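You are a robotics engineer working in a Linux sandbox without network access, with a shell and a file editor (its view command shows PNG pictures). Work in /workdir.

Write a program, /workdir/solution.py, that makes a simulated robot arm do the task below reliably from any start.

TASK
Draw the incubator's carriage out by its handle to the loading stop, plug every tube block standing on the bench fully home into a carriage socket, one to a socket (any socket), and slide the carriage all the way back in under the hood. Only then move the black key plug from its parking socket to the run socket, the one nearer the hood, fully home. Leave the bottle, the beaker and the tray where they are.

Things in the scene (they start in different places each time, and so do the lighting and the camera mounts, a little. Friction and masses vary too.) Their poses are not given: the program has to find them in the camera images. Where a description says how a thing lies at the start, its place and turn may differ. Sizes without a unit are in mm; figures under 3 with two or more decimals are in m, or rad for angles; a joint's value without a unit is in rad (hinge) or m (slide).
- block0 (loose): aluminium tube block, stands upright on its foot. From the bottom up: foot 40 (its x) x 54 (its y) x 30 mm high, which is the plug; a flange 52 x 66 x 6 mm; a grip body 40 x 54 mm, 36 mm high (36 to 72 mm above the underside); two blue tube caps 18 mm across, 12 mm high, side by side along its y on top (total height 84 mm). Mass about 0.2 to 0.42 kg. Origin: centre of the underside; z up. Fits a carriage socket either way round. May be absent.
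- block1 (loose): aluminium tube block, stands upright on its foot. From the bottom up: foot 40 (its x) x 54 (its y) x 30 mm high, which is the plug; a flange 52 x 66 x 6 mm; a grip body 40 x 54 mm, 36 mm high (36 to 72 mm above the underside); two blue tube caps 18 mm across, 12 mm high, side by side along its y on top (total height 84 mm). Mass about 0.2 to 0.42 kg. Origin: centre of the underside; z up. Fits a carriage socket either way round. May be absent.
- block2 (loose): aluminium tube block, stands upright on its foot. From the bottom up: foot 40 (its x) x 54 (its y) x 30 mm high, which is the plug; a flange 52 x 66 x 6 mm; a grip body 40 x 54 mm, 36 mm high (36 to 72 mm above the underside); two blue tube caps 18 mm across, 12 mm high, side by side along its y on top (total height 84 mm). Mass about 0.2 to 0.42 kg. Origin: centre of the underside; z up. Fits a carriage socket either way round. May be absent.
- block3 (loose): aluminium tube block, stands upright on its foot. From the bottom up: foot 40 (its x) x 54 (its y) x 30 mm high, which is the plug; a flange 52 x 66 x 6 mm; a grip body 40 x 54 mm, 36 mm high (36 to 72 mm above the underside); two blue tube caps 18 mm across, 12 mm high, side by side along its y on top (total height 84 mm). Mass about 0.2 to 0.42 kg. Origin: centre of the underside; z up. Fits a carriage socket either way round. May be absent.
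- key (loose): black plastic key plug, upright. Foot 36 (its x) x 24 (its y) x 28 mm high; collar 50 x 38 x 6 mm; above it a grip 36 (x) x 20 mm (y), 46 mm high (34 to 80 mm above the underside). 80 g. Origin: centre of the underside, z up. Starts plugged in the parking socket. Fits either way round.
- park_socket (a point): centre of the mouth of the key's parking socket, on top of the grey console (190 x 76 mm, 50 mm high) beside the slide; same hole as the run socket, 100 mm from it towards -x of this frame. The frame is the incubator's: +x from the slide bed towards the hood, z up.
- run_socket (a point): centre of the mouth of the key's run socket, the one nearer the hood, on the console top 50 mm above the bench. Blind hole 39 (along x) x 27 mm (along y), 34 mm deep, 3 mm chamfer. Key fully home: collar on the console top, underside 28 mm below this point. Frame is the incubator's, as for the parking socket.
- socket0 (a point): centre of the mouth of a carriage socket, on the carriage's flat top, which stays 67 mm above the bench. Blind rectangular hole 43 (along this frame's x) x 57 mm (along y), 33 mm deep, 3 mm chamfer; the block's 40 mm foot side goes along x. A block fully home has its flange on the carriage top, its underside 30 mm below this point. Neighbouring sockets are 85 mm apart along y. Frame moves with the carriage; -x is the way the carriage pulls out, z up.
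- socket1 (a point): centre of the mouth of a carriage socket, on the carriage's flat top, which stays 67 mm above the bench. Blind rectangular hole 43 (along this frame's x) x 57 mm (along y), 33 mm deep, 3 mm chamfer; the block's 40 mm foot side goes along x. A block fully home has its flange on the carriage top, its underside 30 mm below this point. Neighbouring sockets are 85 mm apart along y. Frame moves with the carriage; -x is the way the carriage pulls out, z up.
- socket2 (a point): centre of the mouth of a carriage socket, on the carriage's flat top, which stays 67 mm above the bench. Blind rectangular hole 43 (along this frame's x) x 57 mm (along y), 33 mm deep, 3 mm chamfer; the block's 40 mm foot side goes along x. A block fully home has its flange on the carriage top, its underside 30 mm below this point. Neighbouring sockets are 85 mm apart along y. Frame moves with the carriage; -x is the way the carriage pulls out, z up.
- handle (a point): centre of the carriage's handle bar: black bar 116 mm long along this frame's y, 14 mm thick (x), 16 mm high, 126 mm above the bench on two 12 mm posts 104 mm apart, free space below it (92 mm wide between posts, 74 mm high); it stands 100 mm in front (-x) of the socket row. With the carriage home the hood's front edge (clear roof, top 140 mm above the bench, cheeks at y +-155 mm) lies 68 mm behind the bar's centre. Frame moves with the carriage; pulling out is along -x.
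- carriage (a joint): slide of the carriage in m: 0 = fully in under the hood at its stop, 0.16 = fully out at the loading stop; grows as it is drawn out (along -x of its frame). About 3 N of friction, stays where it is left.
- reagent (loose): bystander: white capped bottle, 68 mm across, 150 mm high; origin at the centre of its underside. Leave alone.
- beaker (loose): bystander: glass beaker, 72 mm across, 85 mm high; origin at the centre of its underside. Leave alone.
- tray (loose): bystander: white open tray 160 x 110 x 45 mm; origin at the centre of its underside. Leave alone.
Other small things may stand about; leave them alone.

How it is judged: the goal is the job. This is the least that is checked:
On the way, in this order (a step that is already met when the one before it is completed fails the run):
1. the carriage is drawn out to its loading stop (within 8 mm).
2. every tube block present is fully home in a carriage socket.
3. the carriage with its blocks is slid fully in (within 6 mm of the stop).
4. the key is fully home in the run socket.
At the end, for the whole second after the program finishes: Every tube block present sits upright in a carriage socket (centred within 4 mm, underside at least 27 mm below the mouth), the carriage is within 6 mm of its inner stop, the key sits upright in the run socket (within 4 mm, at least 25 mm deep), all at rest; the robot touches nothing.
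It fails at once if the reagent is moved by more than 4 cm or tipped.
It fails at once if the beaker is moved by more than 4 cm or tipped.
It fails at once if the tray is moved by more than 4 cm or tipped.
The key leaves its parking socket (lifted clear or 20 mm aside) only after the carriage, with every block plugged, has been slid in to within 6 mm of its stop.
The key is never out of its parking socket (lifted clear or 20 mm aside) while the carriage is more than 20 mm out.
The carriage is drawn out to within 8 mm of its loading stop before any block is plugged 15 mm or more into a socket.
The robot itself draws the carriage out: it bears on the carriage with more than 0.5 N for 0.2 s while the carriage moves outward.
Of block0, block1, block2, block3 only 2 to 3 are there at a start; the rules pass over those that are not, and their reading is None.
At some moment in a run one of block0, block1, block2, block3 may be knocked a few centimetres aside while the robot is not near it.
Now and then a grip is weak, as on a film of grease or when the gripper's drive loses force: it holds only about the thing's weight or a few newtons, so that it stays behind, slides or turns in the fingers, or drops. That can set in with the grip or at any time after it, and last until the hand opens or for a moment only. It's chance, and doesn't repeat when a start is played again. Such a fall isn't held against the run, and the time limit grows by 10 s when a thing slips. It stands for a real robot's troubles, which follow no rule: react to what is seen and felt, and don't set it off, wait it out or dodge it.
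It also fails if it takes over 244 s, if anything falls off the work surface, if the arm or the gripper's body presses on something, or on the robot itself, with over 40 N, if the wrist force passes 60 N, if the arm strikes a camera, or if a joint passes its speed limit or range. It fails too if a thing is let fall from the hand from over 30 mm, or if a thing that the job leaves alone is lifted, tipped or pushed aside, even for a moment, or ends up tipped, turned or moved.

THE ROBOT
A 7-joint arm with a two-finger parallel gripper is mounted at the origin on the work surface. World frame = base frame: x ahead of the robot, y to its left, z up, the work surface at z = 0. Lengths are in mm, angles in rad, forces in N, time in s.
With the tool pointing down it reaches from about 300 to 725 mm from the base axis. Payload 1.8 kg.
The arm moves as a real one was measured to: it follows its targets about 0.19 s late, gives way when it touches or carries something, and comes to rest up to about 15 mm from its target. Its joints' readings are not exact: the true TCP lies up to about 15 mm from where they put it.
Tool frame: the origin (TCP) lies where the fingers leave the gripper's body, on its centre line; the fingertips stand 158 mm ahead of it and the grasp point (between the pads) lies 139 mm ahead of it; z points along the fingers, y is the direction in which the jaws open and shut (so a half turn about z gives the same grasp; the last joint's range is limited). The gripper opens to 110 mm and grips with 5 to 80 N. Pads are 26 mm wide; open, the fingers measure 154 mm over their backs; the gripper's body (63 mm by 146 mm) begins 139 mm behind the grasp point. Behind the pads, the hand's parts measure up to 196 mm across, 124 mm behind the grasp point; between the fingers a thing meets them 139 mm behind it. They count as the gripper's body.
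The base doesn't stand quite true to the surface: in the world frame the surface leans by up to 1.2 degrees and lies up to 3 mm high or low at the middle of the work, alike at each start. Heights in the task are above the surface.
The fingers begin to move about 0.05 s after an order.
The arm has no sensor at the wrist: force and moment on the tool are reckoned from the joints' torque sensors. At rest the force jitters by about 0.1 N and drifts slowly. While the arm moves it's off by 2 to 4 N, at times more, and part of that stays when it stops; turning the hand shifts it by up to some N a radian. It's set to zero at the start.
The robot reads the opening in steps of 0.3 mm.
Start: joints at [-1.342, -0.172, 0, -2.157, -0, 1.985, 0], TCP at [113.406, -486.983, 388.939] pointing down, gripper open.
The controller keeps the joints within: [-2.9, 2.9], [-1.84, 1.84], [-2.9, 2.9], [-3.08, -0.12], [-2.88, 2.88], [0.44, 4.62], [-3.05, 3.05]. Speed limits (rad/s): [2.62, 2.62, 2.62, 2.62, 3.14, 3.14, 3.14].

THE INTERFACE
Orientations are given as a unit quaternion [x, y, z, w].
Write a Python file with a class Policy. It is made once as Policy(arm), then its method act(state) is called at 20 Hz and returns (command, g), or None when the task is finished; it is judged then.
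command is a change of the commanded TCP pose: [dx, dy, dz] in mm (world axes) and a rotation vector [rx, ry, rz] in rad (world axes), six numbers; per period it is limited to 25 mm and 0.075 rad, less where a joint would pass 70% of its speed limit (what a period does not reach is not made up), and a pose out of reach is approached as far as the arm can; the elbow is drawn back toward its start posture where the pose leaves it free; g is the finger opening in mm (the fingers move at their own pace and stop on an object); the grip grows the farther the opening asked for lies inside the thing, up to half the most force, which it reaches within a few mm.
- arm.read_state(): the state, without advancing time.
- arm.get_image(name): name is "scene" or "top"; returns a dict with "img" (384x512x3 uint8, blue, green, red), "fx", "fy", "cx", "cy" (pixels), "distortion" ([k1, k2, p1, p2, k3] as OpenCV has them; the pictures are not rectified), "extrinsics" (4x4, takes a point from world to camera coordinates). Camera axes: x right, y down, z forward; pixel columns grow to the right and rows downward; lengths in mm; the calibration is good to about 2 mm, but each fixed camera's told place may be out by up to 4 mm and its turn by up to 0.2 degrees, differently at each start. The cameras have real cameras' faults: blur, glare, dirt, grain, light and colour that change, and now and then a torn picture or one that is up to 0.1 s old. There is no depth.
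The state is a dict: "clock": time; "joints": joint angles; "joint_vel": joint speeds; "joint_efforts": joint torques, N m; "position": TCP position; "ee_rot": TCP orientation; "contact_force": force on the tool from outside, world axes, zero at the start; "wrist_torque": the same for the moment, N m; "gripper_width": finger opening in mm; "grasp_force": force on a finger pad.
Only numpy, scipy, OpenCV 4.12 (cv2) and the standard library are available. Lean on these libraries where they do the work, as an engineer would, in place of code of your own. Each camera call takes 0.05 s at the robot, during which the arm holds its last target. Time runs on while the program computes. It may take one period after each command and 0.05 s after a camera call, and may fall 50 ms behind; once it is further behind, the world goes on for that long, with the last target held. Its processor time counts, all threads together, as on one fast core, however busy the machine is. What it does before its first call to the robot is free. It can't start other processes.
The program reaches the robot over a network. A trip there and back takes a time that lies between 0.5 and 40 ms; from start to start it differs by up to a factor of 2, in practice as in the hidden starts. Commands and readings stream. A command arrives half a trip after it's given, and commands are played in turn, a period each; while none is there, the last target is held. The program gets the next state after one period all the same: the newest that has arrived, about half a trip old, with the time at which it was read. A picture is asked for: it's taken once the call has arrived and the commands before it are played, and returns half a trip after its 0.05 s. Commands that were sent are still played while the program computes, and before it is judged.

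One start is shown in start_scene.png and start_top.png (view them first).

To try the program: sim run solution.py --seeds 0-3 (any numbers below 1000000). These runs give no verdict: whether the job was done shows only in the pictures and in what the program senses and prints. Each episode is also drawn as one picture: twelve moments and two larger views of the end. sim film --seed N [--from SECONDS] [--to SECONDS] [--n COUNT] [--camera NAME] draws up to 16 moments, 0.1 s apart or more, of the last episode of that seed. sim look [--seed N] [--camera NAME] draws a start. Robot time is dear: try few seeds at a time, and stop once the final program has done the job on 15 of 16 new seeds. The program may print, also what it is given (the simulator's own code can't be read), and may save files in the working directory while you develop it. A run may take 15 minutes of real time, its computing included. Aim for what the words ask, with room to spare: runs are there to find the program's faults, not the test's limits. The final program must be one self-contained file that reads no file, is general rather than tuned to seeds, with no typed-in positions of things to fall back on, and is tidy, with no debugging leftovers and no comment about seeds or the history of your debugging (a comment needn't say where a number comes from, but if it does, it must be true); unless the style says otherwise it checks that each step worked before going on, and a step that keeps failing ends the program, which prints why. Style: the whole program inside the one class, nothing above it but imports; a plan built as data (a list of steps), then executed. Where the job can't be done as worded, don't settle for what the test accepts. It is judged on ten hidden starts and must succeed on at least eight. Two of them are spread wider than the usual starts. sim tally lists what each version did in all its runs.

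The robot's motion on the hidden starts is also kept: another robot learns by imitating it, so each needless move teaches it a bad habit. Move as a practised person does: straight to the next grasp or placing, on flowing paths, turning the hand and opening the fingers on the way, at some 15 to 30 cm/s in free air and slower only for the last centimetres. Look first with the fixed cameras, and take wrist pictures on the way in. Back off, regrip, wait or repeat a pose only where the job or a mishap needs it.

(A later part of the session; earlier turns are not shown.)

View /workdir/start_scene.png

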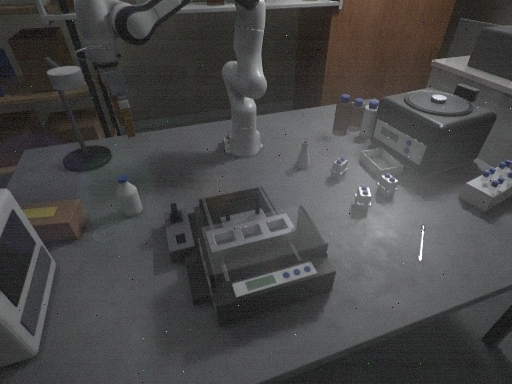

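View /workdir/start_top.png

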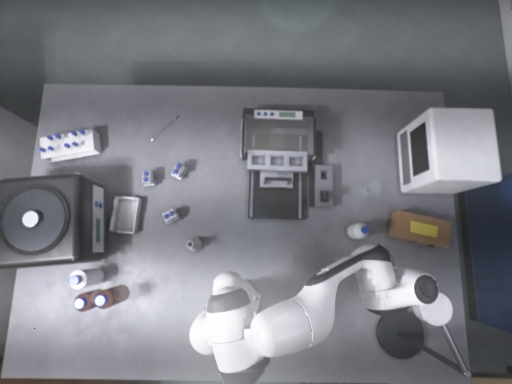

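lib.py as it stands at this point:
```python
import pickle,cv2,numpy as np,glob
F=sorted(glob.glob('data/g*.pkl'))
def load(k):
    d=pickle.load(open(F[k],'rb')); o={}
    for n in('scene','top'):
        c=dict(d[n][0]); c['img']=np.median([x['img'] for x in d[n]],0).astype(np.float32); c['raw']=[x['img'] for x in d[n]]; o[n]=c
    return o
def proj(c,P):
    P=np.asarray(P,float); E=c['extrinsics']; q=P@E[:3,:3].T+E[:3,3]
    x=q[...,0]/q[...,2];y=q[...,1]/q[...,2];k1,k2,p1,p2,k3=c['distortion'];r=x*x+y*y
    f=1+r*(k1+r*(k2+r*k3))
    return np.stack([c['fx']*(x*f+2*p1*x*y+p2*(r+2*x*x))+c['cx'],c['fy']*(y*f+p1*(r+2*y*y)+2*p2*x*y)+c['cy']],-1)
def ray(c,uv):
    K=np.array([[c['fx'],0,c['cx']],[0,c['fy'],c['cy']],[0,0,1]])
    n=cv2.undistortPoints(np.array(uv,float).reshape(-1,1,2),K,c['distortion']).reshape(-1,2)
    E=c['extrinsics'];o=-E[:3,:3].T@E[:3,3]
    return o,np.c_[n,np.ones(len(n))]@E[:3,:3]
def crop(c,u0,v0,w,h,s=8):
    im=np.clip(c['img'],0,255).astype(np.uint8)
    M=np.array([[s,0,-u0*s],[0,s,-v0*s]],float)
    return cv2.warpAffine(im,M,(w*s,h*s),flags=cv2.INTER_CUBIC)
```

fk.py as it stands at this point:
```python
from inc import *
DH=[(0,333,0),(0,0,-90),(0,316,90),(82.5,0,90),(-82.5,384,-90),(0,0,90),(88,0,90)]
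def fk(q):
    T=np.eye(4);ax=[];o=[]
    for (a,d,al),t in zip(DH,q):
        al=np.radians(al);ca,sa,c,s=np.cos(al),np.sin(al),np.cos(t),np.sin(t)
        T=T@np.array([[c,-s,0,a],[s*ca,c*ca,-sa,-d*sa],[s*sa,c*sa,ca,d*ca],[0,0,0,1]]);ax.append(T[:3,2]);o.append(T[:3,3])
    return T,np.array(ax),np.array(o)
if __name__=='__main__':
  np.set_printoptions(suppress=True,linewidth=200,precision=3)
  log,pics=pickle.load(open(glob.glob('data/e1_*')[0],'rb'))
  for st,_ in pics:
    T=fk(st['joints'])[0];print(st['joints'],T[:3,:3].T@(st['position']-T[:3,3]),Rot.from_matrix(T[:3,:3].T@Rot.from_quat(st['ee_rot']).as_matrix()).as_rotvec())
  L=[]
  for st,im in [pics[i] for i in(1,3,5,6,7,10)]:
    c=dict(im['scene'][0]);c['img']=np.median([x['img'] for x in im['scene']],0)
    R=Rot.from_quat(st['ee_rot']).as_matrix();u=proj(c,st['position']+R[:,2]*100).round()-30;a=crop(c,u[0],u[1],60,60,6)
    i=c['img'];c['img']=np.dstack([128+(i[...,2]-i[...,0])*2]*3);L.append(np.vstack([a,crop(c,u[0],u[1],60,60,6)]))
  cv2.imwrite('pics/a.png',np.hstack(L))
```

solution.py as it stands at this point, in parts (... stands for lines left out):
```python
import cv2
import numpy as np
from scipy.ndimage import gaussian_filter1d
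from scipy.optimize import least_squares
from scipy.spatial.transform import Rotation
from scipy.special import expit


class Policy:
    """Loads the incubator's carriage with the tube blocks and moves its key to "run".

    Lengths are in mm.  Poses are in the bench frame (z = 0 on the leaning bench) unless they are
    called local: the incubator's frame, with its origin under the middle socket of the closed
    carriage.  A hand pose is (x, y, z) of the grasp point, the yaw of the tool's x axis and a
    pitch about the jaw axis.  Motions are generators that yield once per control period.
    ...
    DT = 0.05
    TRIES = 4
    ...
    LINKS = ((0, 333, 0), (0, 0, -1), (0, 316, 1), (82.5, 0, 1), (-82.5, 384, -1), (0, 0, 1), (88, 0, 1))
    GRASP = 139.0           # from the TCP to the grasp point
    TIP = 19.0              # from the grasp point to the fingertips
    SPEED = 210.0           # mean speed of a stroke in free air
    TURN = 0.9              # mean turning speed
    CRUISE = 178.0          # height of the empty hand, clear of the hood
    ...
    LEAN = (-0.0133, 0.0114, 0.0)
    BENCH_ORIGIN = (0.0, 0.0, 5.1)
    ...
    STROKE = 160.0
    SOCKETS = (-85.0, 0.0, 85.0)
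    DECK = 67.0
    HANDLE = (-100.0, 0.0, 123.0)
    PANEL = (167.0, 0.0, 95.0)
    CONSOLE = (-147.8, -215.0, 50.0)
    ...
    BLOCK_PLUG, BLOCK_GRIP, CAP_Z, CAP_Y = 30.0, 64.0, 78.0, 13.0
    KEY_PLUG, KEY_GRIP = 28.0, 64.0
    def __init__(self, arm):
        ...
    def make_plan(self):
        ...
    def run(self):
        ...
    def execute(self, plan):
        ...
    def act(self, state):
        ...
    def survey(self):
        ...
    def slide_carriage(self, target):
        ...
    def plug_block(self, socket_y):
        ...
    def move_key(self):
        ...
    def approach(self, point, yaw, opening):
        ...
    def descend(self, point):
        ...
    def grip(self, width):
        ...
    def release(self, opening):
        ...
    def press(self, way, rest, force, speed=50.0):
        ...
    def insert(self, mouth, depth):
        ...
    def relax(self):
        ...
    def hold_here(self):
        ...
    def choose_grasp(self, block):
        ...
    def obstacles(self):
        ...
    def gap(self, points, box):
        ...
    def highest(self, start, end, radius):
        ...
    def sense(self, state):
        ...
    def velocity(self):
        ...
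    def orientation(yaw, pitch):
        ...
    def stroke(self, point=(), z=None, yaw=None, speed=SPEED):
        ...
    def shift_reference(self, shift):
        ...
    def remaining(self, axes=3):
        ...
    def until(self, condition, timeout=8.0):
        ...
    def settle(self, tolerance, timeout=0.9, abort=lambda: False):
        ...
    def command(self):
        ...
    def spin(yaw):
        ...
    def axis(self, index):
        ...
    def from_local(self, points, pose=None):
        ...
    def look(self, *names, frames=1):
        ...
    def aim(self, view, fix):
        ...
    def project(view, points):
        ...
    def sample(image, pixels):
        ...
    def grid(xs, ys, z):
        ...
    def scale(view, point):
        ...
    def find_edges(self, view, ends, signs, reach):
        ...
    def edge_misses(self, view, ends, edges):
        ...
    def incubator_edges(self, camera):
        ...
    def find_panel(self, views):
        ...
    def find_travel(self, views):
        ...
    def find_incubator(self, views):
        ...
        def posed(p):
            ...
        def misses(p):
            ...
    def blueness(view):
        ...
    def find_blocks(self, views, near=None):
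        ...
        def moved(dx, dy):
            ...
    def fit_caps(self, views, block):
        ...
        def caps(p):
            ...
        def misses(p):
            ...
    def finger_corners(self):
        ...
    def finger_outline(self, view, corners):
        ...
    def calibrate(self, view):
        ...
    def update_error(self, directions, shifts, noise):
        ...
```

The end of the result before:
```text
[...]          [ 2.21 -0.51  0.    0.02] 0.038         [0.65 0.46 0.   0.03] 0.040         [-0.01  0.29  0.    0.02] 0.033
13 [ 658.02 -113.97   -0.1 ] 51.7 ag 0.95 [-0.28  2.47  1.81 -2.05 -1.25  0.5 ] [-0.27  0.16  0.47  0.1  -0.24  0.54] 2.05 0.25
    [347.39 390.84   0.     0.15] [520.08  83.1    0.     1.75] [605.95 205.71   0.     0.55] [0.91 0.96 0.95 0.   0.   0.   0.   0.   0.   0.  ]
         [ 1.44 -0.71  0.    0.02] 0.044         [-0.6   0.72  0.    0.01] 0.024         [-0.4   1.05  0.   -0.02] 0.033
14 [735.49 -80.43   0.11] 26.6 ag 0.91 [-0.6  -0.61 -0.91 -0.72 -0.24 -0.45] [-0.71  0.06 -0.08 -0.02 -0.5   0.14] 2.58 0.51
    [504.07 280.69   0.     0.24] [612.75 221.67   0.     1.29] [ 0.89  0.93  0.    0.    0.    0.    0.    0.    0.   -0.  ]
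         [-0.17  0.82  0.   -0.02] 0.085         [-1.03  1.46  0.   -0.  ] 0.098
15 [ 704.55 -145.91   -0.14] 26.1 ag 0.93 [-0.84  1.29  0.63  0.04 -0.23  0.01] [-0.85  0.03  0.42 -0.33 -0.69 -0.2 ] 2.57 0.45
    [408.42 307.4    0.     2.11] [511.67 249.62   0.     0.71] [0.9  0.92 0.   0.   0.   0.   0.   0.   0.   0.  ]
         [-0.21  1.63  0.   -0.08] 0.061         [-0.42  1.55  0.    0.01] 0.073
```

```bash
cd /workdir; cat > wrap.txt <<'E'


import pickle, os, time, sys
np.set_printoptions(suppress=True, linewidth=200, precision=1)
class Policy(Base):
    def __init__(s, arm):
        s.log=[]; s.shots=[]; s.cals=[]; s.notes=[]
        super().__init__(arm)
    def note(s,*a): s.notes.append('%.2f '%s.state['clock']+' '.join(map(str,a)))
    def loc(s,p): return (p-np.r_[s.incubator[:2],0])@s.spin(s.incubator[2])
    def stack(s):
        g=s.job;o=[]
        while g is not None and hasattr(g,'gi_code'): o.append(g.gi_code.co_name); g=g.gi_yieldfrom
        return '/'.join(o[2:])
    def look(s,*a,**k):
        v=super().look(*a,**k)
        s.shots.append(dict(views=[{k:(x.astype(np.uint8) if k=='img' else x) for k,x in w.items() if k!='red'} for w in v],state=s.arm.read_state(),error=s.error.copy(),cov=s.error_cov.copy(),who=sys._getframe(1).f_code.co_name))
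        return v
    def calibrate(s,v,*a,**k):
        t=time.process_time();r=super().calibrate(v,*a,**k);l=s.last;s.shots[-1]['cal']=l
        s.note('cal score %.2f good %.2f'%(l['score'],l['good']),l['coarse'],l['shift'],'off',s.offset[:3],'local',s.loc(s.position),'v',s.velocity,'w %.1f cpu %.3f'%(s.width,time.process_time()-t));return r
    def update_error(s,d,x,n):
        if len(d)==1:s.note('touch',np.array(x))
        return super().update_error(d,x,n)
    def act(s,st):
        try: r=super().act(st)
        except Exception:
            import traceback; traceback.print_exc(file=sys.stdout); r=None
        s.log.append(dict(t=st['clock'],pos=s.position,ref=s.ref.copy(),exp=s.expected.copy(),bias=s.bias.copy(),f=s.force,w=s.width,g=s.opening,gf=st['grasp_force'],q=st['joints'],tq=st['wrist_torque'],rot=s.rotation,where=s.stack()))
        if r is None or st['clock']>200:
            pickle.dump(dict(log=s.log,shots=s.shots,notes=s.notes,inc=s.incubator,fix=s.camera_fix,error=s.error),open(f'runs/{os.getpid()}.pkl','wb'))
            print('PID',os.getpid(),'dq',s.error[:7]*1000,s.error[7:]); return None
        return r
E
mkdir -p runs; cat > go.sh <<'E'
#!/bin/bash
cd /workdir; (sed 's/^class Policy:/class Base:/' solution.py; cat wrap.txt) > dbg.py
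sim run dbg.py --seeds $1 | tee runs/out.txt | grep -v '^  printed' | sed 's/(forces smoothed.*limit)//'
awk '/^seed [0-9]+:/{s=$2;sub(":","",s)} /PID/{system("mv runs/"$2".pkl runs/s"s".pkl")}' runs/out.txt; cat runs/out.txt >> runs/all.txt
E
chmod +x go.sh; cat > show.py <<'E'
import pickle,sys,numpy as np
from solution import Policy
np.set_printoptions(suppress=True,linewidth=250,precision=1,formatter={'float':'{:6.1f}'.format})
d=pickle.load(open(f'runs/s{sys.argv[1]}.pkl','rb'));R=Policy.spin(d['inc'][2]);o=np.r_[d['inc'][:2],0]
if len(sys.argv)==2: print(d['inc'],*d['notes'],sep='\n')
else:
  a,b,n=float(sys.argv[2]),float(sys.argv[3]),int(sys.argv[4])
  for l in [l for l in d['log'] if a<=l['t']<=b][::n]:
    print('%.2f'%l['t'],(l['pos']-o)@R,'e',(l['pos']-l['exp'][:3])@R,'b',l['bias'][:3]@R,'F',l['f']@R,'w %.1f gf %.0f'%(l['w'],l['gf']),l['where'])
E
./go.sh 6; python3 show.py 6
```

```text
seed 6: ran (26.17 s, 0.69 s of it while the program computed)
  peaks : {'wrist_N': 15.85, 'joint_speed': 0.47}
    15.4 s, plug block 1: the plug stopped 41 mm short of home
    19.8 s, plug block 1: the jaws closed to 49 mm instead of 40 mm
    22.3 s, plug block 1: the jaws closed to 49 mm instead of 40 mm
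    24.9 s, plug block 1: the jaws closed to 49 mm instead of 40 mm
    giving up: could not plug block 1 in 4 tries
    PID 14361 dq [ -5.2 -18.2  -0.8 -10.5   6.5 -20.5  -0. ] [-4.5  5.1  5.4]
seed 6 drawn, picture: /workdir/pics/film_20_6.png
1 run
[ 628.4  -57.2   -0.0]
5.71 cal score 0.57 good 1.00 [3.  1.5] [ 2.7 -1.8] off [0.5 2.7 1.7] local [-139.2    1.8  124.3] v [0.1 0.  0.2] w 11.7 cpu 0.024
7.06 touch [-9.]
7.41 cal score 0.55 good 0.83 [  1.5 -12. ] [-0.4 -2.5] off [-8.3  4.7 -3.2] local [-260.5    2.2  117.3] v [ -1.5 -10.7  -0.5] w 57.7 cpu 0.029
11.16 cal score 0.76 good 0.77 [-6. -6.] [-1.3  0.1] off [-11.    0.2  -3.4] local [-263.4  310.9   63.1] v [-0.7  0.1 -0.3] w 37.8 cpu 0.027
14.02 cal score 0.59 good 0.71 [ -1.5 -24. ] [ -4.3 -25.1] off [-13.4   5.    7.5] local [-166.2   -2.8  156.3] v [ 1.6 -1.   1.3] w 37.8 cpu 0.009
```

View /workdir/pics/film_20_6.png

```bash
cd /workdir; python3 show.py 6 3 16 2; cat > shots.py <<'E'
import pickle,sys,numpy as np,cv2
from solution import Policy
from scipy.spatial.transform import Rotation as Rot
from lib import crop
T=[]
for s in sys.argv[1:]:
  d=pickle.load(open(f'runs/s{s}.pkl','rb'))
  for sh in d['shots']:
    if 'cal' not in sh: continue
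    v=sh['views'][0];st=sh['state'];p=st['position']+Rot.from_quat(st['ee_rot']).apply([0,0,150]);u=Policy.project(v,p).round()-28
    a=crop(v,u[0],u[1],56,56,7)
    for e in Policy.project(v,sh['cal']['ends']):cv2.line(a,*[tuple(((x-u)*7).round().astype(int)) for x in e],(0,255,0))
    cv2.putText(a,'%s %.1f'%(s,st['clock']),(3,15),0,.5,(0,0,255));T.append(a)
n=5;T+=[T[0]*0]*(-len(T)%n);cv2.imwrite('pics/a.png',np.vstack([np.hstack(T[i:i+n]) for i in range(0,len(T),n)]))
E
python3 shots.py 6
```

View /workdir/pics/a.png

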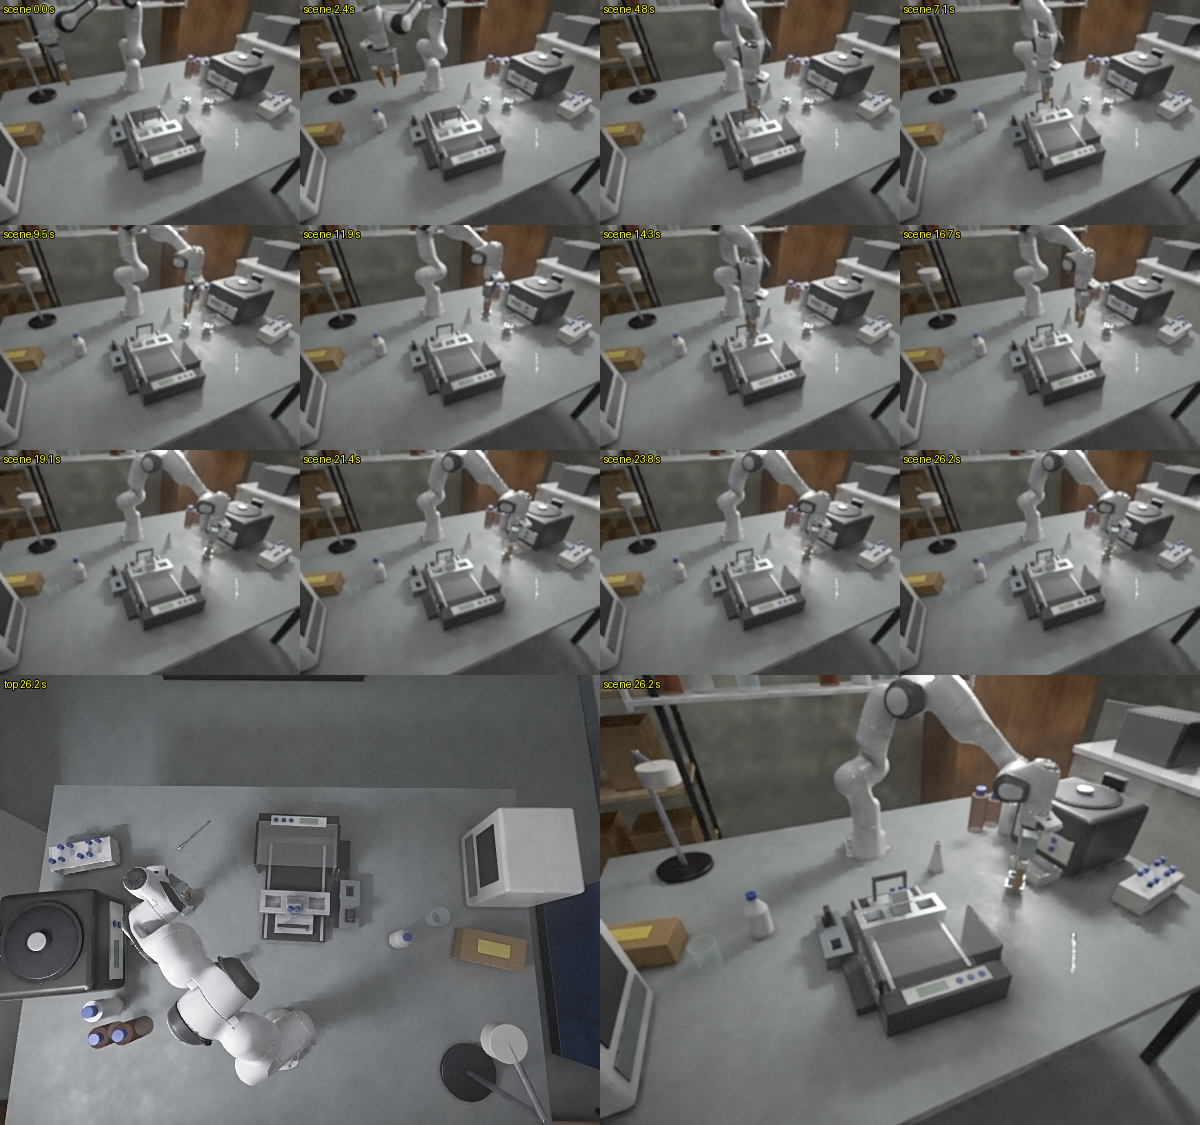

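```text
3.00 [-289.6 -188.7  238.6] e [  -2.8   -5.3   -0.5] b [   0.1    1.5    0.3] F [  -4.7   -3.7    0.5] w 57.9 gf 0 slide_carriage/approach/until
3.10 [-276.3 -166.4  238.5] e [  -5.9   -3.5    0.2] b [   0.2    1.4    0.3] F [  -6.0   -4.0    0.5] w 57.9 gf 0 slide_carriage/approach/until
3.20 [-263.8 -145.0  237.7] e [  -9.5   -2.0    2.9] b [   0.3    1.3    0.2] F [  -5.5   -3.7    0.8] w 57.9 gf 0 slide_carriage/approach/until
3.30 [-249.3 -125.8  235.1] e [ -10.4   -2.0    6.5] b [   0.5    1.2    0.1] F [  -5.7   -6.1    0.7] w 57.9 gf 0 slide_carriage/approach/until
3.40 [-233.4 -107.9  228.3] e [  -9.4   -2.5    8.3] b [   0.6    1.1   -0.1] F [  -6.2   -5.0    1.0] w 57.9 gf 0 slide_carriage/approach/until
3.50 [-218.1  -90.4  216.9] e [  -8.1   -2.3    6.8] b [   0.7    1.1   -0.2] F [  -4.9   -5.2    1.7] w 57.9 gf 0 slide_carriage/approach/until
3.60 [-204.6  -73.0  203.0] e [  -7.6   -1.1    2.9] b [   0.8    1.0   -0.3] F [  -5.4   -5.9    0.7] w 57.9 gf 0 slide_carriage/approach/until
3.70 [-192.8  -56.4  190.0] e [  -7.8    0.6   -1.4] b [   1.0    0.9   -0.3] F [  -6.3   -5.4   -0.6] w 57.9 gf 0 slide_carriage/approach/until
3.80 [-182.1  -41.4  180.6] e [  -7.9    2.2   -5.0] b [   1.2    0.8   -0.1] F [  -5.8   -6.4   -0.7] w 57.9 gf 0 slide_carriage/approach/until
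3.90 [-172.2  -28.4  176.2] e [  -7.4    3.4   -6.0] b [   1.4    0.6    0.2] F [  -5.2   -5.7   -1.4] w 57.9 gf 0 slide_carriage/approach/until
4.00 [-162.4  -18.4  176.4] e [  -5.7    3.5   -3.5] b [   1.7    0.3    0.5] F [  -5.6   -5.7   -1.3] w 57.9 gf 0 slide_carriage/descend/settle/until
4.10 [-153.6  -10.6  178.0] e [  -3.2    3.3    4.2] b [   2.0   -0.0    0.2] F [  -4.2   -6.2    0.6] w 57.9 gf 0 slide_carriage/descend/settle/until
4.20 [-147.5   -4.6  175.3] e [  -1.9    3.5   13.0] b [   2.2   -0.5   -1.5] F [  -3.5   -6.5    2.3] w 57.9 gf 0 slide_carriage/descend/settle/until
4.30 [-142.6   -0.8  164.2] e [   0.2    3.8   15.6] b [   2.2   -1.4   -4.9] F [  -4.2   -6.3    3.1] w 57.9 gf 0 slide_carriage/descend/settle/until
4.40 [-139.4    1.0  144.5] e [   1.8    3.6    6.9] b [   1.8   -2.4   -7.5] F [  -3.3   -5.6    0.9] w 57.9 gf 0 slide_carriage/descend/settle/until
4.50 [-140.3    1.2  122.9] e [   0.0    2.6   -8.3] b [   1.6   -3.2   -6.2] F [  -2.9   -7.3   -1.5] w 57.9 gf 0 slide_carriage/descend/settle/until
4.60 [-142.6    0.3  110.0] e [  -2.8    1.1  -17.6] b [   2.2   -3.6   -1.5] F [  -4.4   -7.5   -0.4] w 57.9 gf 0 slide_carriage/descend/settle/until
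4.70 [-142.4   -0.8  109.2] e [  -3.0   -0.4  -16.4] b [   3.2   -3.6    3.7] F [  -5.3   -7.2   -0.9] w 57.9 gf 0 slide_carriage/descend/settle/until
4.80 [-137.5   -1.3  115.5] e [   1.8   -1.0   -9.0] b [   3.1   -3.4    7.0] F [  -5.8   -7.3   -1.1] w 57.9 gf 0 slide_carriage/descend/settle/until
4.90 [-132.7   -0.6  123.2] e [   6.6   -0.5   -0.7] b [   1.4   -3.2    7.8] F [  -5.3   -6.0   -0.8] w 57.9 gf 0 slide_carriage/descend/settle/until
5.00 [-131.3    0.5  128.1] e [   7.9    0.5    4.6] b [  -0.9   -3.2    6.7] F [  -5.6   -6.8   -0.6] w 57.9 gf 0 slide_carriage/descend/settle/until
5.10 [-132.2    1.2  129.1] e [   7.0    1.2    5.9] b [  -3.1   -3.6    5.0] F [  -4.7   -6.6   -0.4] w 57.9 gf 0 slide_carriage/descend/settle/until
5.20 [-135.7    0.9  126.5] e [   3.4    0.9    3.4] b [  -4.5   -3.9    3.7] F [  -4.0   -6.6    0.2] w 57.9 gf 0 slide_carriage/descend/settle/until
5.30 [-139.7   -0.0  123.3] e [  -0.6   -0.0    0.2] b [  -4.7   -3.9    3.5] F [  -4.6   -6.4    0.3] w 57.9 gf 0 slide_carriage/grip/until
5.40 [-141.4   -0.8  122.0] e [  -2.3   -0.8   -1.1] b [  -4.7   -3.9    3.5] F [  -5.1   -5.8    0.8] w 49.0 gf 0 slide_carriage/grip/until
5.50 [-139.3   -0.9  122.5] e [  -0.1   -0.9   -0.5] b [  -4.7   -3.9    3.5] F [  -1.2   -6.8   -2.2] w 15.0 gf 2 slide_carriage/grip/until
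5.60 [-139.5   -0.9  122.6] e [  -0.4   -0.9   -0.4] b [  -4.7   -3.9    3.5] F [  -4.8   -6.5    0.1] w 11.7 gf 40 slide_carriage/grip/until
5.76 [-139.2    1.8  124.3] e [   0.3    0.0    0.0] b [  -4.3   -3.0    3.8] F [  -4.3   -6.5   -1.8] w 11.7 gf 40 slide_carriage/until
5.86 [-139.2    1.8  124.3] e [   3.1   -0.0   -0.0] b [  -4.5   -2.9    3.7] F [  -3.8   -6.4   -1.7] w 11.7 gf 40 slide_carriage/until
5.96 [-139.5    1.8  124.2] e [   9.9   -0.0   -0.1] b [  -4.8   -2.7    3.4] F [  -1.6   -6.1   -0.4] w 11.7 gf 40 slide_carriage/until
6.06 [-142.8    1.7  124.1] e [  17.8   -0.0   -0.2] b [  -5.2   -2.5    3.2] F [   1.2   -4.5    0.0] w 11.7 gf 40 slide_carriage/until
6.16 [-153.1    1.7  124.0] e [  22.2   -0.0   -0.3] b [  -5.6   -2.3    2.9] F [   3.3   -3.7   -0.4] w 11.7 gf 40 slide_carriage/until
6.26 [-170.1    1.8  123.9] e [  21.8    0.0   -0.5] b [  -5.8   -2.1    2.6] F [   3.3   -2.6   -1.0] w 11.7 gf 40 slide_carriage/until
6.36 [-191.0    1.9  123.7] e [  17.9    0.1   -0.7] b [  -6.0   -1.9    2.4] F [   2.4   -2.7   -3.1] w 11.7 gf 40 slide_carriage/until
6.46 [-212.1    2.0  123.4] e [  12.3    0.2   -0.9] b [  -5.8   -1.7    2.2] F [   1.0   -4.4   -3.5] w 11.7 gf 40 slide_carriage/press
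6.56 [-230.2    2.1  123.3] e [   8.2    0.3   -1.0] b [  -5.3   -1.6    2.0] F [  -0.9   -3.5   -4.2] w 11.7 gf 40 slide_carriage/press
6.66 [-243.0    2.2  123.2] e [   6.1    0.4   -1.1] b [  -4.9   -1.5    1.9] F [  -0.5   -2.8   -3.7] w 11.7 gf 40 slide_carriage/press
6.76 [-251.7    2.3  123.1] e [   5.7    0.5   -1.2] b [  -4.6   -1.4    1.8] F [   7.7   -2.1  -13.5] w 11.7 gf 40 slide_carriage/press
6.86 [-251.5    2.4  123.2] e [   5.6    0.1   -0.3] b [   0.0    0.0    0.0] F [   9.4   -3.0  -10.2] w 11.7 gf 40 slide_carriage/relax/until
6.96 [-251.4    2.4  123.2] e [   3.3    0.1   -0.1] b [   0.0    0.0    0.0] F [   7.2   -3.3   -8.0] w 11.7 gf 40 slide_carriage/relax/until
7.06 [-259.6    5.0  116.6] e [   2.3    0.1   -0.0] b [   0.0    0.0    0.0] F [  -1.8   -4.4   -0.2] w 11.7 gf 40 slide_carriage/release/until
7.16 [-259.8    4.8  116.3] e [   1.4   -0.0   -0.3] b [   0.0    0.0    0.0] F [  -2.8   -5.3   -0.2] w 20.9 gf 0 slide_carriage/release/until
7.26 [-260.2    3.8  115.6] e [   0.5   -1.0   -1.0] b [   0.0    0.0    0.0] F [  -3.3   -5.5   -0.2] w 50.9 gf 0 slide_carriage/release/until
7.36 [-260.5    2.2  117.3] e [   0.3   -0.4   -0.0] b [   0.2    2.2    1.0] F [  -3.2   -5.4    0.5] w 57.7 gf 0 plug_block/approach/until
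7.51 [-260.5    1.8  117.4] e [   0.1   -0.7   -2.3] b [   0.1    2.4    1.4] F [  -3.6   -5.3    0.1] w 57.9 gf 0 plug_block/approach/until
7.61 [-260.5    1.9  117.7] e [   0.1   -0.6  -10.3] b [   0.1    2.6    3.8] F [  -3.5   -5.5   -0.6] w 57.9 gf 0 plug_block/approach/until
7.71 [-261.1    2.4  122.8] e [  -0.6   -0.4  -18.4] b [   0.2    2.7    8.5] F [  -3.8   -4.9   -2.4] w 57.9 gf 0 plug_block/approach/until
7.81 [-260.3    2.6  138.8] e [   0.2   -3.1  -16.5] b [   0.2    2.9   11.3] F [  -4.0   -5.7   -3.0] w 68.3 gf 0 plug_block/approach/until
7.91 [-257.1    4.0  163.3] e [   3.5   -9.2   -2.0] b [   0.0    3.3   11.1] F [  -4.1   -7.1   -0.4] w 69.9 gf 0 plug_block/approach/until
8.01 [-254.0   11.5  184.4] e [   6.7  -14.3   13.6] b [  -0.2    3.5    9.7] F [  -3.5   -9.0    2.5] w 69.9 gf 0 plug_block/approach/until
8.11 [-253.7   28.5  192.1] e [   7.1  -14.9   18.1] b [  -0.4    3.6    8.4] F [  -4.5   -9.3    2.9] w 69.9 gf 0 plug_block/approach/until
8.21 [-257.6   53.9  189.0] e [   3.4  -11.5   13.2] b [  -0.4    3.5    7.4] F [  -3.9   -7.8    1.1] w 69.9 gf 0 plug_block/approach/until
8.31 [-263.8   82.3  183.2] e [  -2.5   -8.5    6.5] b [  -0.4    3.3    6.6] F [  -4.2   -6.5   -1.4] w 69.9 gf 0 plug_block/approach/until
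8.41 [-267.4  110.2  179.7] e [  -5.9   -8.6    2.4] b [  -0.3    3.1    5.9] F [  -4.8   -6.2   -0.3] w 69.9 gf 0 plug_block/approach/until
8.51 [-268.5  137.3  179.1] e [  -6.8  -11.0    1.5] b [  -0.2    2.9    5.4] F [  -4.9   -6.4    0.0] w 69.9 gf 0 plug_block/approach/until
8.61 [-267.5  165.4  180.9] e [  -5.5  -12.6    3.2] b [  -0.1    2.8    4.8] F [  -5.5   -5.5    0.3] w 69.9 gf 0 plug_block/approach/until
8.71 [-266.2  194.9  182.8] e [  -4.0  -12.1    5.0] b [  -0.0    2.7    4.3] F [  -4.9   -5.7    1.4] w 69.9 gf 0 plug_block/approach/until
8.81 [-266.0  224.3  183.2] e [  -3.5   -9.8    5.2] b [   0.0    2.6    3.8] F [  -5.9   -5.7    0.5] w 69.9 gf 0 plug_block/approach/until
8.91 [-267.3  252.1  182.0] e [  -4.7   -6.0    4.1] b [   0.1    2.5    3.4] F [  -5.6   -5.4    0.2] w 69.9 gf 0 plug_block/approach/until
9.06 [-270.0  286.3  180.1] e [  -7.2    8.6    2.4] b [   0.3    2.2    3.0] F [  -4.7   -2.9    0.1] w 69.9 gf 0 plug_block/descend/settle/until
9.16 [-270.2  299.6  179.1] e [  -7.3    7.6    4.3] b [   0.8    1.5    2.5] F [  -6.0   -4.0    0.1] w 69.9 gf 0 plug_block/descend/settle/until
9.26 [-268.0  304.8  176.5] e [  -5.0    4.3    8.8] b [   1.6    0.7    1.3] F [  -5.5   -5.5    1.2] w 69.9 gf 0 plug_block/descend/settle/until
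9.36 [-264.8  306.3  169.7] e [  -1.8    1.1   13.2] b [   2.1    0.3   -1.4] F [  -5.4   -5.9    1.6] w 69.9 gf 0 plug_block/descend/settle/until
9.46 [-261.7  307.5  156.9] e [   1.3   -0.4   15.1] b [   1.9    0.3   -5.4] F [  -4.9   -5.8    1.9] w 69.9 gf 0 plug_block/descend/settle/until
9.56 [-260.7  308.1  137.0] e [   2.4   -1.3   11.8] b [   1.2    0.6   -9.2] F [  -4.1   -4.8    3.2] w 69.9 gf 0 plug_block/descend/settle/until
9.66 [-262.2  308.3  112.7] e [   0.8   -1.9    4.5] b [   0.8    1.1  -11.1] F [  -4.2   -3.7    1.2] w 69.9 gf 0 plug_block/descend/settle/until
9.76 [-265.2  308.5   89.0] e [  -2.1   -2.3   -3.8] b [   1.2    1.8  -10.6] F [  -5.0   -4.1    0.3] w 69.9 gf 0 plug_block/descend/settle/until
9.86 [-267.3  309.1   70.4] e [  -4.2   -1.9  -10.3] b [   2.3    2.4   -7.9] F [  -5.7   -3.2   -0.4] w 69.9 gf 0 plug_block/descend/settle/until
9.96 [-267.5  310.2   59.5] e [  -4.4   -0.9  -13.9] b [   3.7    2.7   -3.9] F [  -6.3   -2.7   -0.3] w 69.9 gf 0 plug_block/descend/settle/until
10.06 [-266.8  310.3   56.0] e [  -3.7   -0.9  -13.3] b [   4.9    3.0    0.2] F [  -6.4   -2.0   -0.4] w 69.9 gf 0 plug_block/descend/settle/until
10.16 [-263.8  311.5   58.2] e [  -0.7    0.3   -8.7] b [   5.4    3.1    3.2] F [  -6.8   -3.0    0.3] w 69.9 gf 0 plug_block/descend/settle/until
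10.26 [-260.1  313.8   61.9] e [   3.0    2.5   -3.8] b [   4.7    2.5    4.7] F [  -5.8   -3.4   -0.6] w 69.9 gf 0 plug_block/descend/settle/until
10.36 [-258.6  315.0   64.6] e [   4.5    3.7   -0.4] b [   3.4    1.4    5.0] F [  -6.6   -3.6   -0.2] w 69.9 gf 0 plug_block/descend/settle/until
10.46 [-258.3  315.9   66.0] e [   4.7    4.6    1.4] b [   2.0    0.1    4.7] F [  -6.5   -3.7   -0.4] w 69.9 gf 0 plug_block/descend/settle/until
10.56 [-259.3  315.7   65.8] e [   3.8    4.4    1.5] b [   0.8   -1.3    4.2] F [  -6.0   -3.5    0.2] w 69.9 gf 0 plug_block/descend/settle/until
10.66 [-261.1  314.3   64.6] e [   2.0    3.0    0.4] b [   0.1   -2.3    4.0] F [  -6.1   -3.0    1.2] w 69.9 gf 0 plug_block/descend/settle/until
10.76 [-262.6  312.7   63.4] e [   0.5    1.4   -0.7] b [  -0.2   -2.8    4.1] F [  -6.8   -2.9    1.3] w 69.9 gf 0 plug_block/descend/settle/until
10.86 [-263.0  311.8   63.0] e [   0.1    0.5   -1.0] b [  -0.2   -2.8    4.1] F [  -6.5   -2.7    1.3] w 69.9 gf 0 plug_block/grip/until
10.96 [-262.7  311.6   63.2] e [   0.3    0.3   -0.8] b [  -0.2   -2.8    4.1] F [  -6.7   -2.7    1.2] w 44.3 gf 0 plug_block/grip/until
11.06 [-262.7  311.6   63.3] e [   0.3    0.3   -0.7] b [  -0.2   -2.8    4.1] F [  -6.7   -2.9    0.6] w 37.8 gf 40 plug_block/grip/until
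11.21 [-263.4  310.9   63.1] e [  -0.0    0.0   -0.5] b [  -0.5   -3.1    4.9] F [  -6.4   -3.0   -0.3] w 37.8 gf 40 plug_block/until
11.31 [-263.4  310.9   63.1] e [   0.0    0.0   -5.8] b [  -0.5   -3.1    6.1] F [  -6.6   -3.0   -2.0] w 37.8 gf 40 plug_block/until
11.41 [-263.1  310.7   64.8] e [   0.3   -0.2  -16.4] b [  -0.5   -3.1   10.2] F [  -6.7   -3.2   -3.8] w 37.8 gf 40 plug_block/until
11.51 [-263.5  308.2   74.1] e [  -0.2   -2.4  -24.3] b [  -0.5   -2.6   16.7] F [  -6.8   -3.5   -6.3] w 37.8 gf 40 plug_block/until
11.61 [-261.5  306.0   96.7] e [   0.9   -2.0  -20.1] b [  -0.6   -2.1   20.2] F [  -5.9   -3.7   -6.8] w 37.8 gf 40 plug_block/until
11.71 [-257.0  304.9  129.1] e [   3.3    3.6   -2.0] b [  -0.8   -2.1   19.4] F [  -5.3   -2.7   -2.0] w 37.8 gf 40 plug_block/until
11.81 [-251.9  300.2  158.0] e [   4.6   10.3   18.6] b [  -0.9   -2.3   17.2] F [  -6.1   -1.7    0.6] w 37.8 gf 40 plug_block/until
11.91 [-247.1  286.8  170.6] e [   4.0   12.9   26.5] b [  -0.9   -2.4   15.0] F [  -7.3   -1.1    0.7] w 37.8 gf 40 plug_block/until
12.01 [-245.0  264.5  166.3] e [  -0.6   10.7   19.6] b [  -0.9   -2.4   13.3] F [  -6.8   -0.7   -0.5] w 37.8 gf 40 plug_block/until
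12.11 [-242.9  237.9  155.2] e [  -6.3    7.5    7.0] b [  -0.7   -2.3   11.9] F [  -6.9   -3.7   -3.6] w 37.8 gf 40 plug_block/until
12.21 [-237.1  210.2  148.5] e [  -9.0    5.9   -0.5] b [  -0.5   -2.1   10.8] F [  -7.4   -3.8   -4.3] w 37.8 gf 40 plug_block/until
12.31 [-226.1  182.9  148.2] e [  -7.2    6.2   -1.2] b [  -0.4   -2.0    9.8] F [  -6.7   -3.6   -2.4] w 37.8 gf 40 plug_block/until
12.41 [-214.6  154.8  149.7] e [  -5.1    6.5   -0.0] b [  -0.3   -1.9    8.8] F [  -5.9   -3.5   -1.7] w 37.8 gf 40 plug_block/until
12.51 [-204.7  125.9  151.3] e [  -4.6    5.8    1.4] b [  -0.2   -1.8    8.0] F [  -4.2   -4.5   -1.8] w 37.8 gf 40 plug_block/until
12.61 [-197.1   97.2  152.3] e [  -6.0    4.2    2.4] b [  -0.1   -1.7    7.2] F [  -3.4   -5.3   -2.4] w 37.8 gf 40 plug_block/until
12.71 [-190.8   70.7  152.7] e [  -8.0    2.5    2.7] b [   0.0   -1.6    6.5] F [  -5.0   -5.4   -3.1] w 37.8 gf 40 plug_block/until
12.81 [-184.6   47.6  152.4] e [  -9.0    1.2    2.8] b [   0.2   -1.5    5.9] F [  -4.9   -6.1   -3.3] w 37.8 gf 40 plug_block/settle/until
12.91 [-178.2   28.4  151.4] e [  -8.4   -0.3    4.0] b [   0.5   -1.3    5.2] F [  -4.7   -4.9   -2.4] w 37.8 gf 40 plug_block/settle/until
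13.01 [-172.2   13.5  148.6] e [  -6.6   -2.6    2.6] b [   1.0   -1.1    4.6] F [  -4.9   -5.5   -2.3] w 37.8 gf 40 plug_block/settle/until
13.11 [-168.4    3.9  144.5] e [  -5.3   -4.8   -0.6] b [   1.8   -0.3    4.4] F [  -4.3   -6.9   -3.4] w 37.8 gf 40 plug_block/settle/until
13.21 [-166.8    0.4  141.4] e [  -5.1   -4.2   -3.3] b [   2.9    0.7    4.9] F [  -3.7   -6.2   -3.2] w 37.8 gf 40 plug_block/settle/until
13.31 [-165.8    1.3  140.5] e [  -4.8   -0.9   -3.9] b [   4.3    1.2    5.9] F [  -4.1   -7.1   -3.2] w 37.8 gf 40 plug_block/settle/until
13.41 [-164.1    3.8  141.7] e [  -3.5    2.9   -2.5] b [   5.4    0.6    6.8] F [  -4.4   -7.0   -3.8] w 37.8 gf 40 plug_block/settle/until
13.51 [-162.1    5.0  143.4] e [  -1.8    4.8   -0.8] b [   6.0   -0.7    7.1] F [  -4.0   -6.6   -4.2] w 37.8 gf 40 plug_block/settle/until
13.61 [-161.0    3.8  144.5] e [  -0.9    3.9    0.3] b [   6.4   -2.0    7.1] F [  -4.1   -6.6   -3.7] w 37.8 gf 40 plug_block/settle/until
13.71 [-161.1    1.0  144.6] e [  -1.0    1.4    0.5] b [   6.6   -2.6    6.9] F [  -3.9   -6.6   -3.7] w 37.8 gf 40 plug_block/settle/until
13.81 [-161.2   -1.7  144.6] e [  -1.2   -1.1    0.6] b [   7.0   -2.5    6.8] F [  -3.8   -6.6   -3.1] w 37.8 gf 40 plug_block/settle/until
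13.91 [-161.2   -2.7  144.7] e [  -1.2   -2.1    0.7] b [   7.3   -1.9    6.6] F [  -3.7   -6.8   -3.2] w 37.8 gf 40 plug_block/settle/until
14.07 [-166.0   -2.1  156.4] e [  -0.6   -0.6    1.1] b [   7.5   -1.6    6.3] F [  -3.8   -7.2   -3.3] w 37.8 gf 40 plug_block/insert/settle/until
14.17 [-165.8   -0.7  156.4] e [  -0.8    0.8    2.4] b [   7.7   -1.7    5.7] F [  -3.8   -7.6   -2.8] w 37.8 gf 40 plug_block/insert/settle/until
14.27 [-165.5    0.5  155.4] e [  -1.2    1.9    4.3] b [   8.0   -2.2    4.5] F [  -4.1   -7.4   -2.7] w 37.8 gf 40 plug_block/insert/settle/until
14.37 [-164.1    0.4  152.6] e [  -0.8    1.6    5.6] b [   8.3   -2.7    3.0] F [  -3.6   -6.3   -1.6] w 37.8 gf 40 plug_block/insert/settle/until
14.47 [-161.8   -0.9  147.1] e [   0.3    0.2    4.6] b [   8.3   -2.9    1.5] F [  -4.5   -6.0   -1.4] w 37.8 gf 40 plug_block/insert/settle/until
14.57 [-159.6   -2.3  140.8] e [   1.6   -1.4    1.9] b [   7.9   -2.6    0.8] F [  -9.6   -4.7   21.5] w 38.1 gf 40 plug_block/insert/settle/until
14.67 [-156.7   -2.1  141.4] e [   4.0   -1.3    4.6] b [   6.7   -2.2   -0.4] F [  -7.0   -6.5    6.2] w 37.8 gf 40 plug_block/insert/settle/until
14.77 [-156.7   -2.1  141.4] e [   3.7   -1.3    5.8] b [   5.6   -1.8   -2.1] F [  -6.7   -6.3    6.0] w 37.8 gf 40 plug_block/insert/settle/until
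14.87 [-156.7   -2.2  141.3] e [   3.5   -1.4    6.4] b [   4.5   -1.4   -4.0] F [  -7.1   -6.3    8.1] w 37.8 gf 40 plug_block/insert/settle/until
14.97 [-156.7   -2.2  141.3] e [   3.4   -1.4    6.7] b [   3.5   -0.9   -6.0] F [  -7.5   -6.1    9.8] w 37.8 gf 40 plug_block/insert/settle/until
15.07 [-156.8   -2.2  141.3] e [   3.3   -1.5    6.9] b [   2.5   -0.5   -8.0] F [  -7.9   -5.9   11.6] w 37.8 gf 40 plug_block/insert/settle/until
15.17 [-156.8   -2.2  141.2] e [   3.2   -1.5    7.0] b [   1.5   -0.1  -10.1] F [  -8.1   -5.9   13.0] w 37.8 gf 40 plug_block/insert/settle/until
15.27 [-156.8   -2.2  141.2] e [   0.6   -0.3    1.3] b [   0.0    0.0    0.0] F [  -8.3   -5.9   14.4] w 37.8 gf 40 plug_block/insert/relax/until
15.37 [-156.7   -2.3  141.4] e [   0.5   -0.2    0.9] b [   0.0    0.0    0.0] F [  -5.4   -5.5    4.9] w 37.8 gf 40 plug_block/insert/relax/until
15.47 [-156.7   -2.4  141.4] e [   0.3   -0.2    0.1] b [   0.0    0.0    0.0] F [  -4.8   -5.4    3.3] w 37.8 gf 40 plug_block/approach/until
15.57 [-156.6   -2.5  141.5] e [   0.3   -0.3   -4.7] b [   0.0    0.0    0.0] F [  -5.1   -5.4    1.4] w 37.8 gf 40 plug_block/approach/until
15.67 [-157.1   -3.2  142.3] e [  -0.2   -1.8  -13.3] b [   0.0    0.0    0.0] F [  -5.6   -5.7   -0.4] w 47.1 gf 0 plug_block/approach/until
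15.77 [-158.1   -3.8  147.9] e [  -1.0   -6.0  -17.1] b [   0.0    0.0    0.0] F [  -4.6   -5.6   -2.8] w 66.9 gf 0 plug_block/approach/until
15.87 [-157.1   -1.3  158.2] e [   0.5  -10.8  -12.4] b [   0.0    0.0    0.0] F [  -3.1   -7.5   -1.8] w 69.6 gf 0 plug_block/approach/until
15.97 [-155.7    6.0  167.5] e [   2.5  -14.9   -6.4] b [   0.0    0.0    0.0] F [  -4.4   -9.2   -0.9] w 69.9 gf 0 plug_block/approach/until
```

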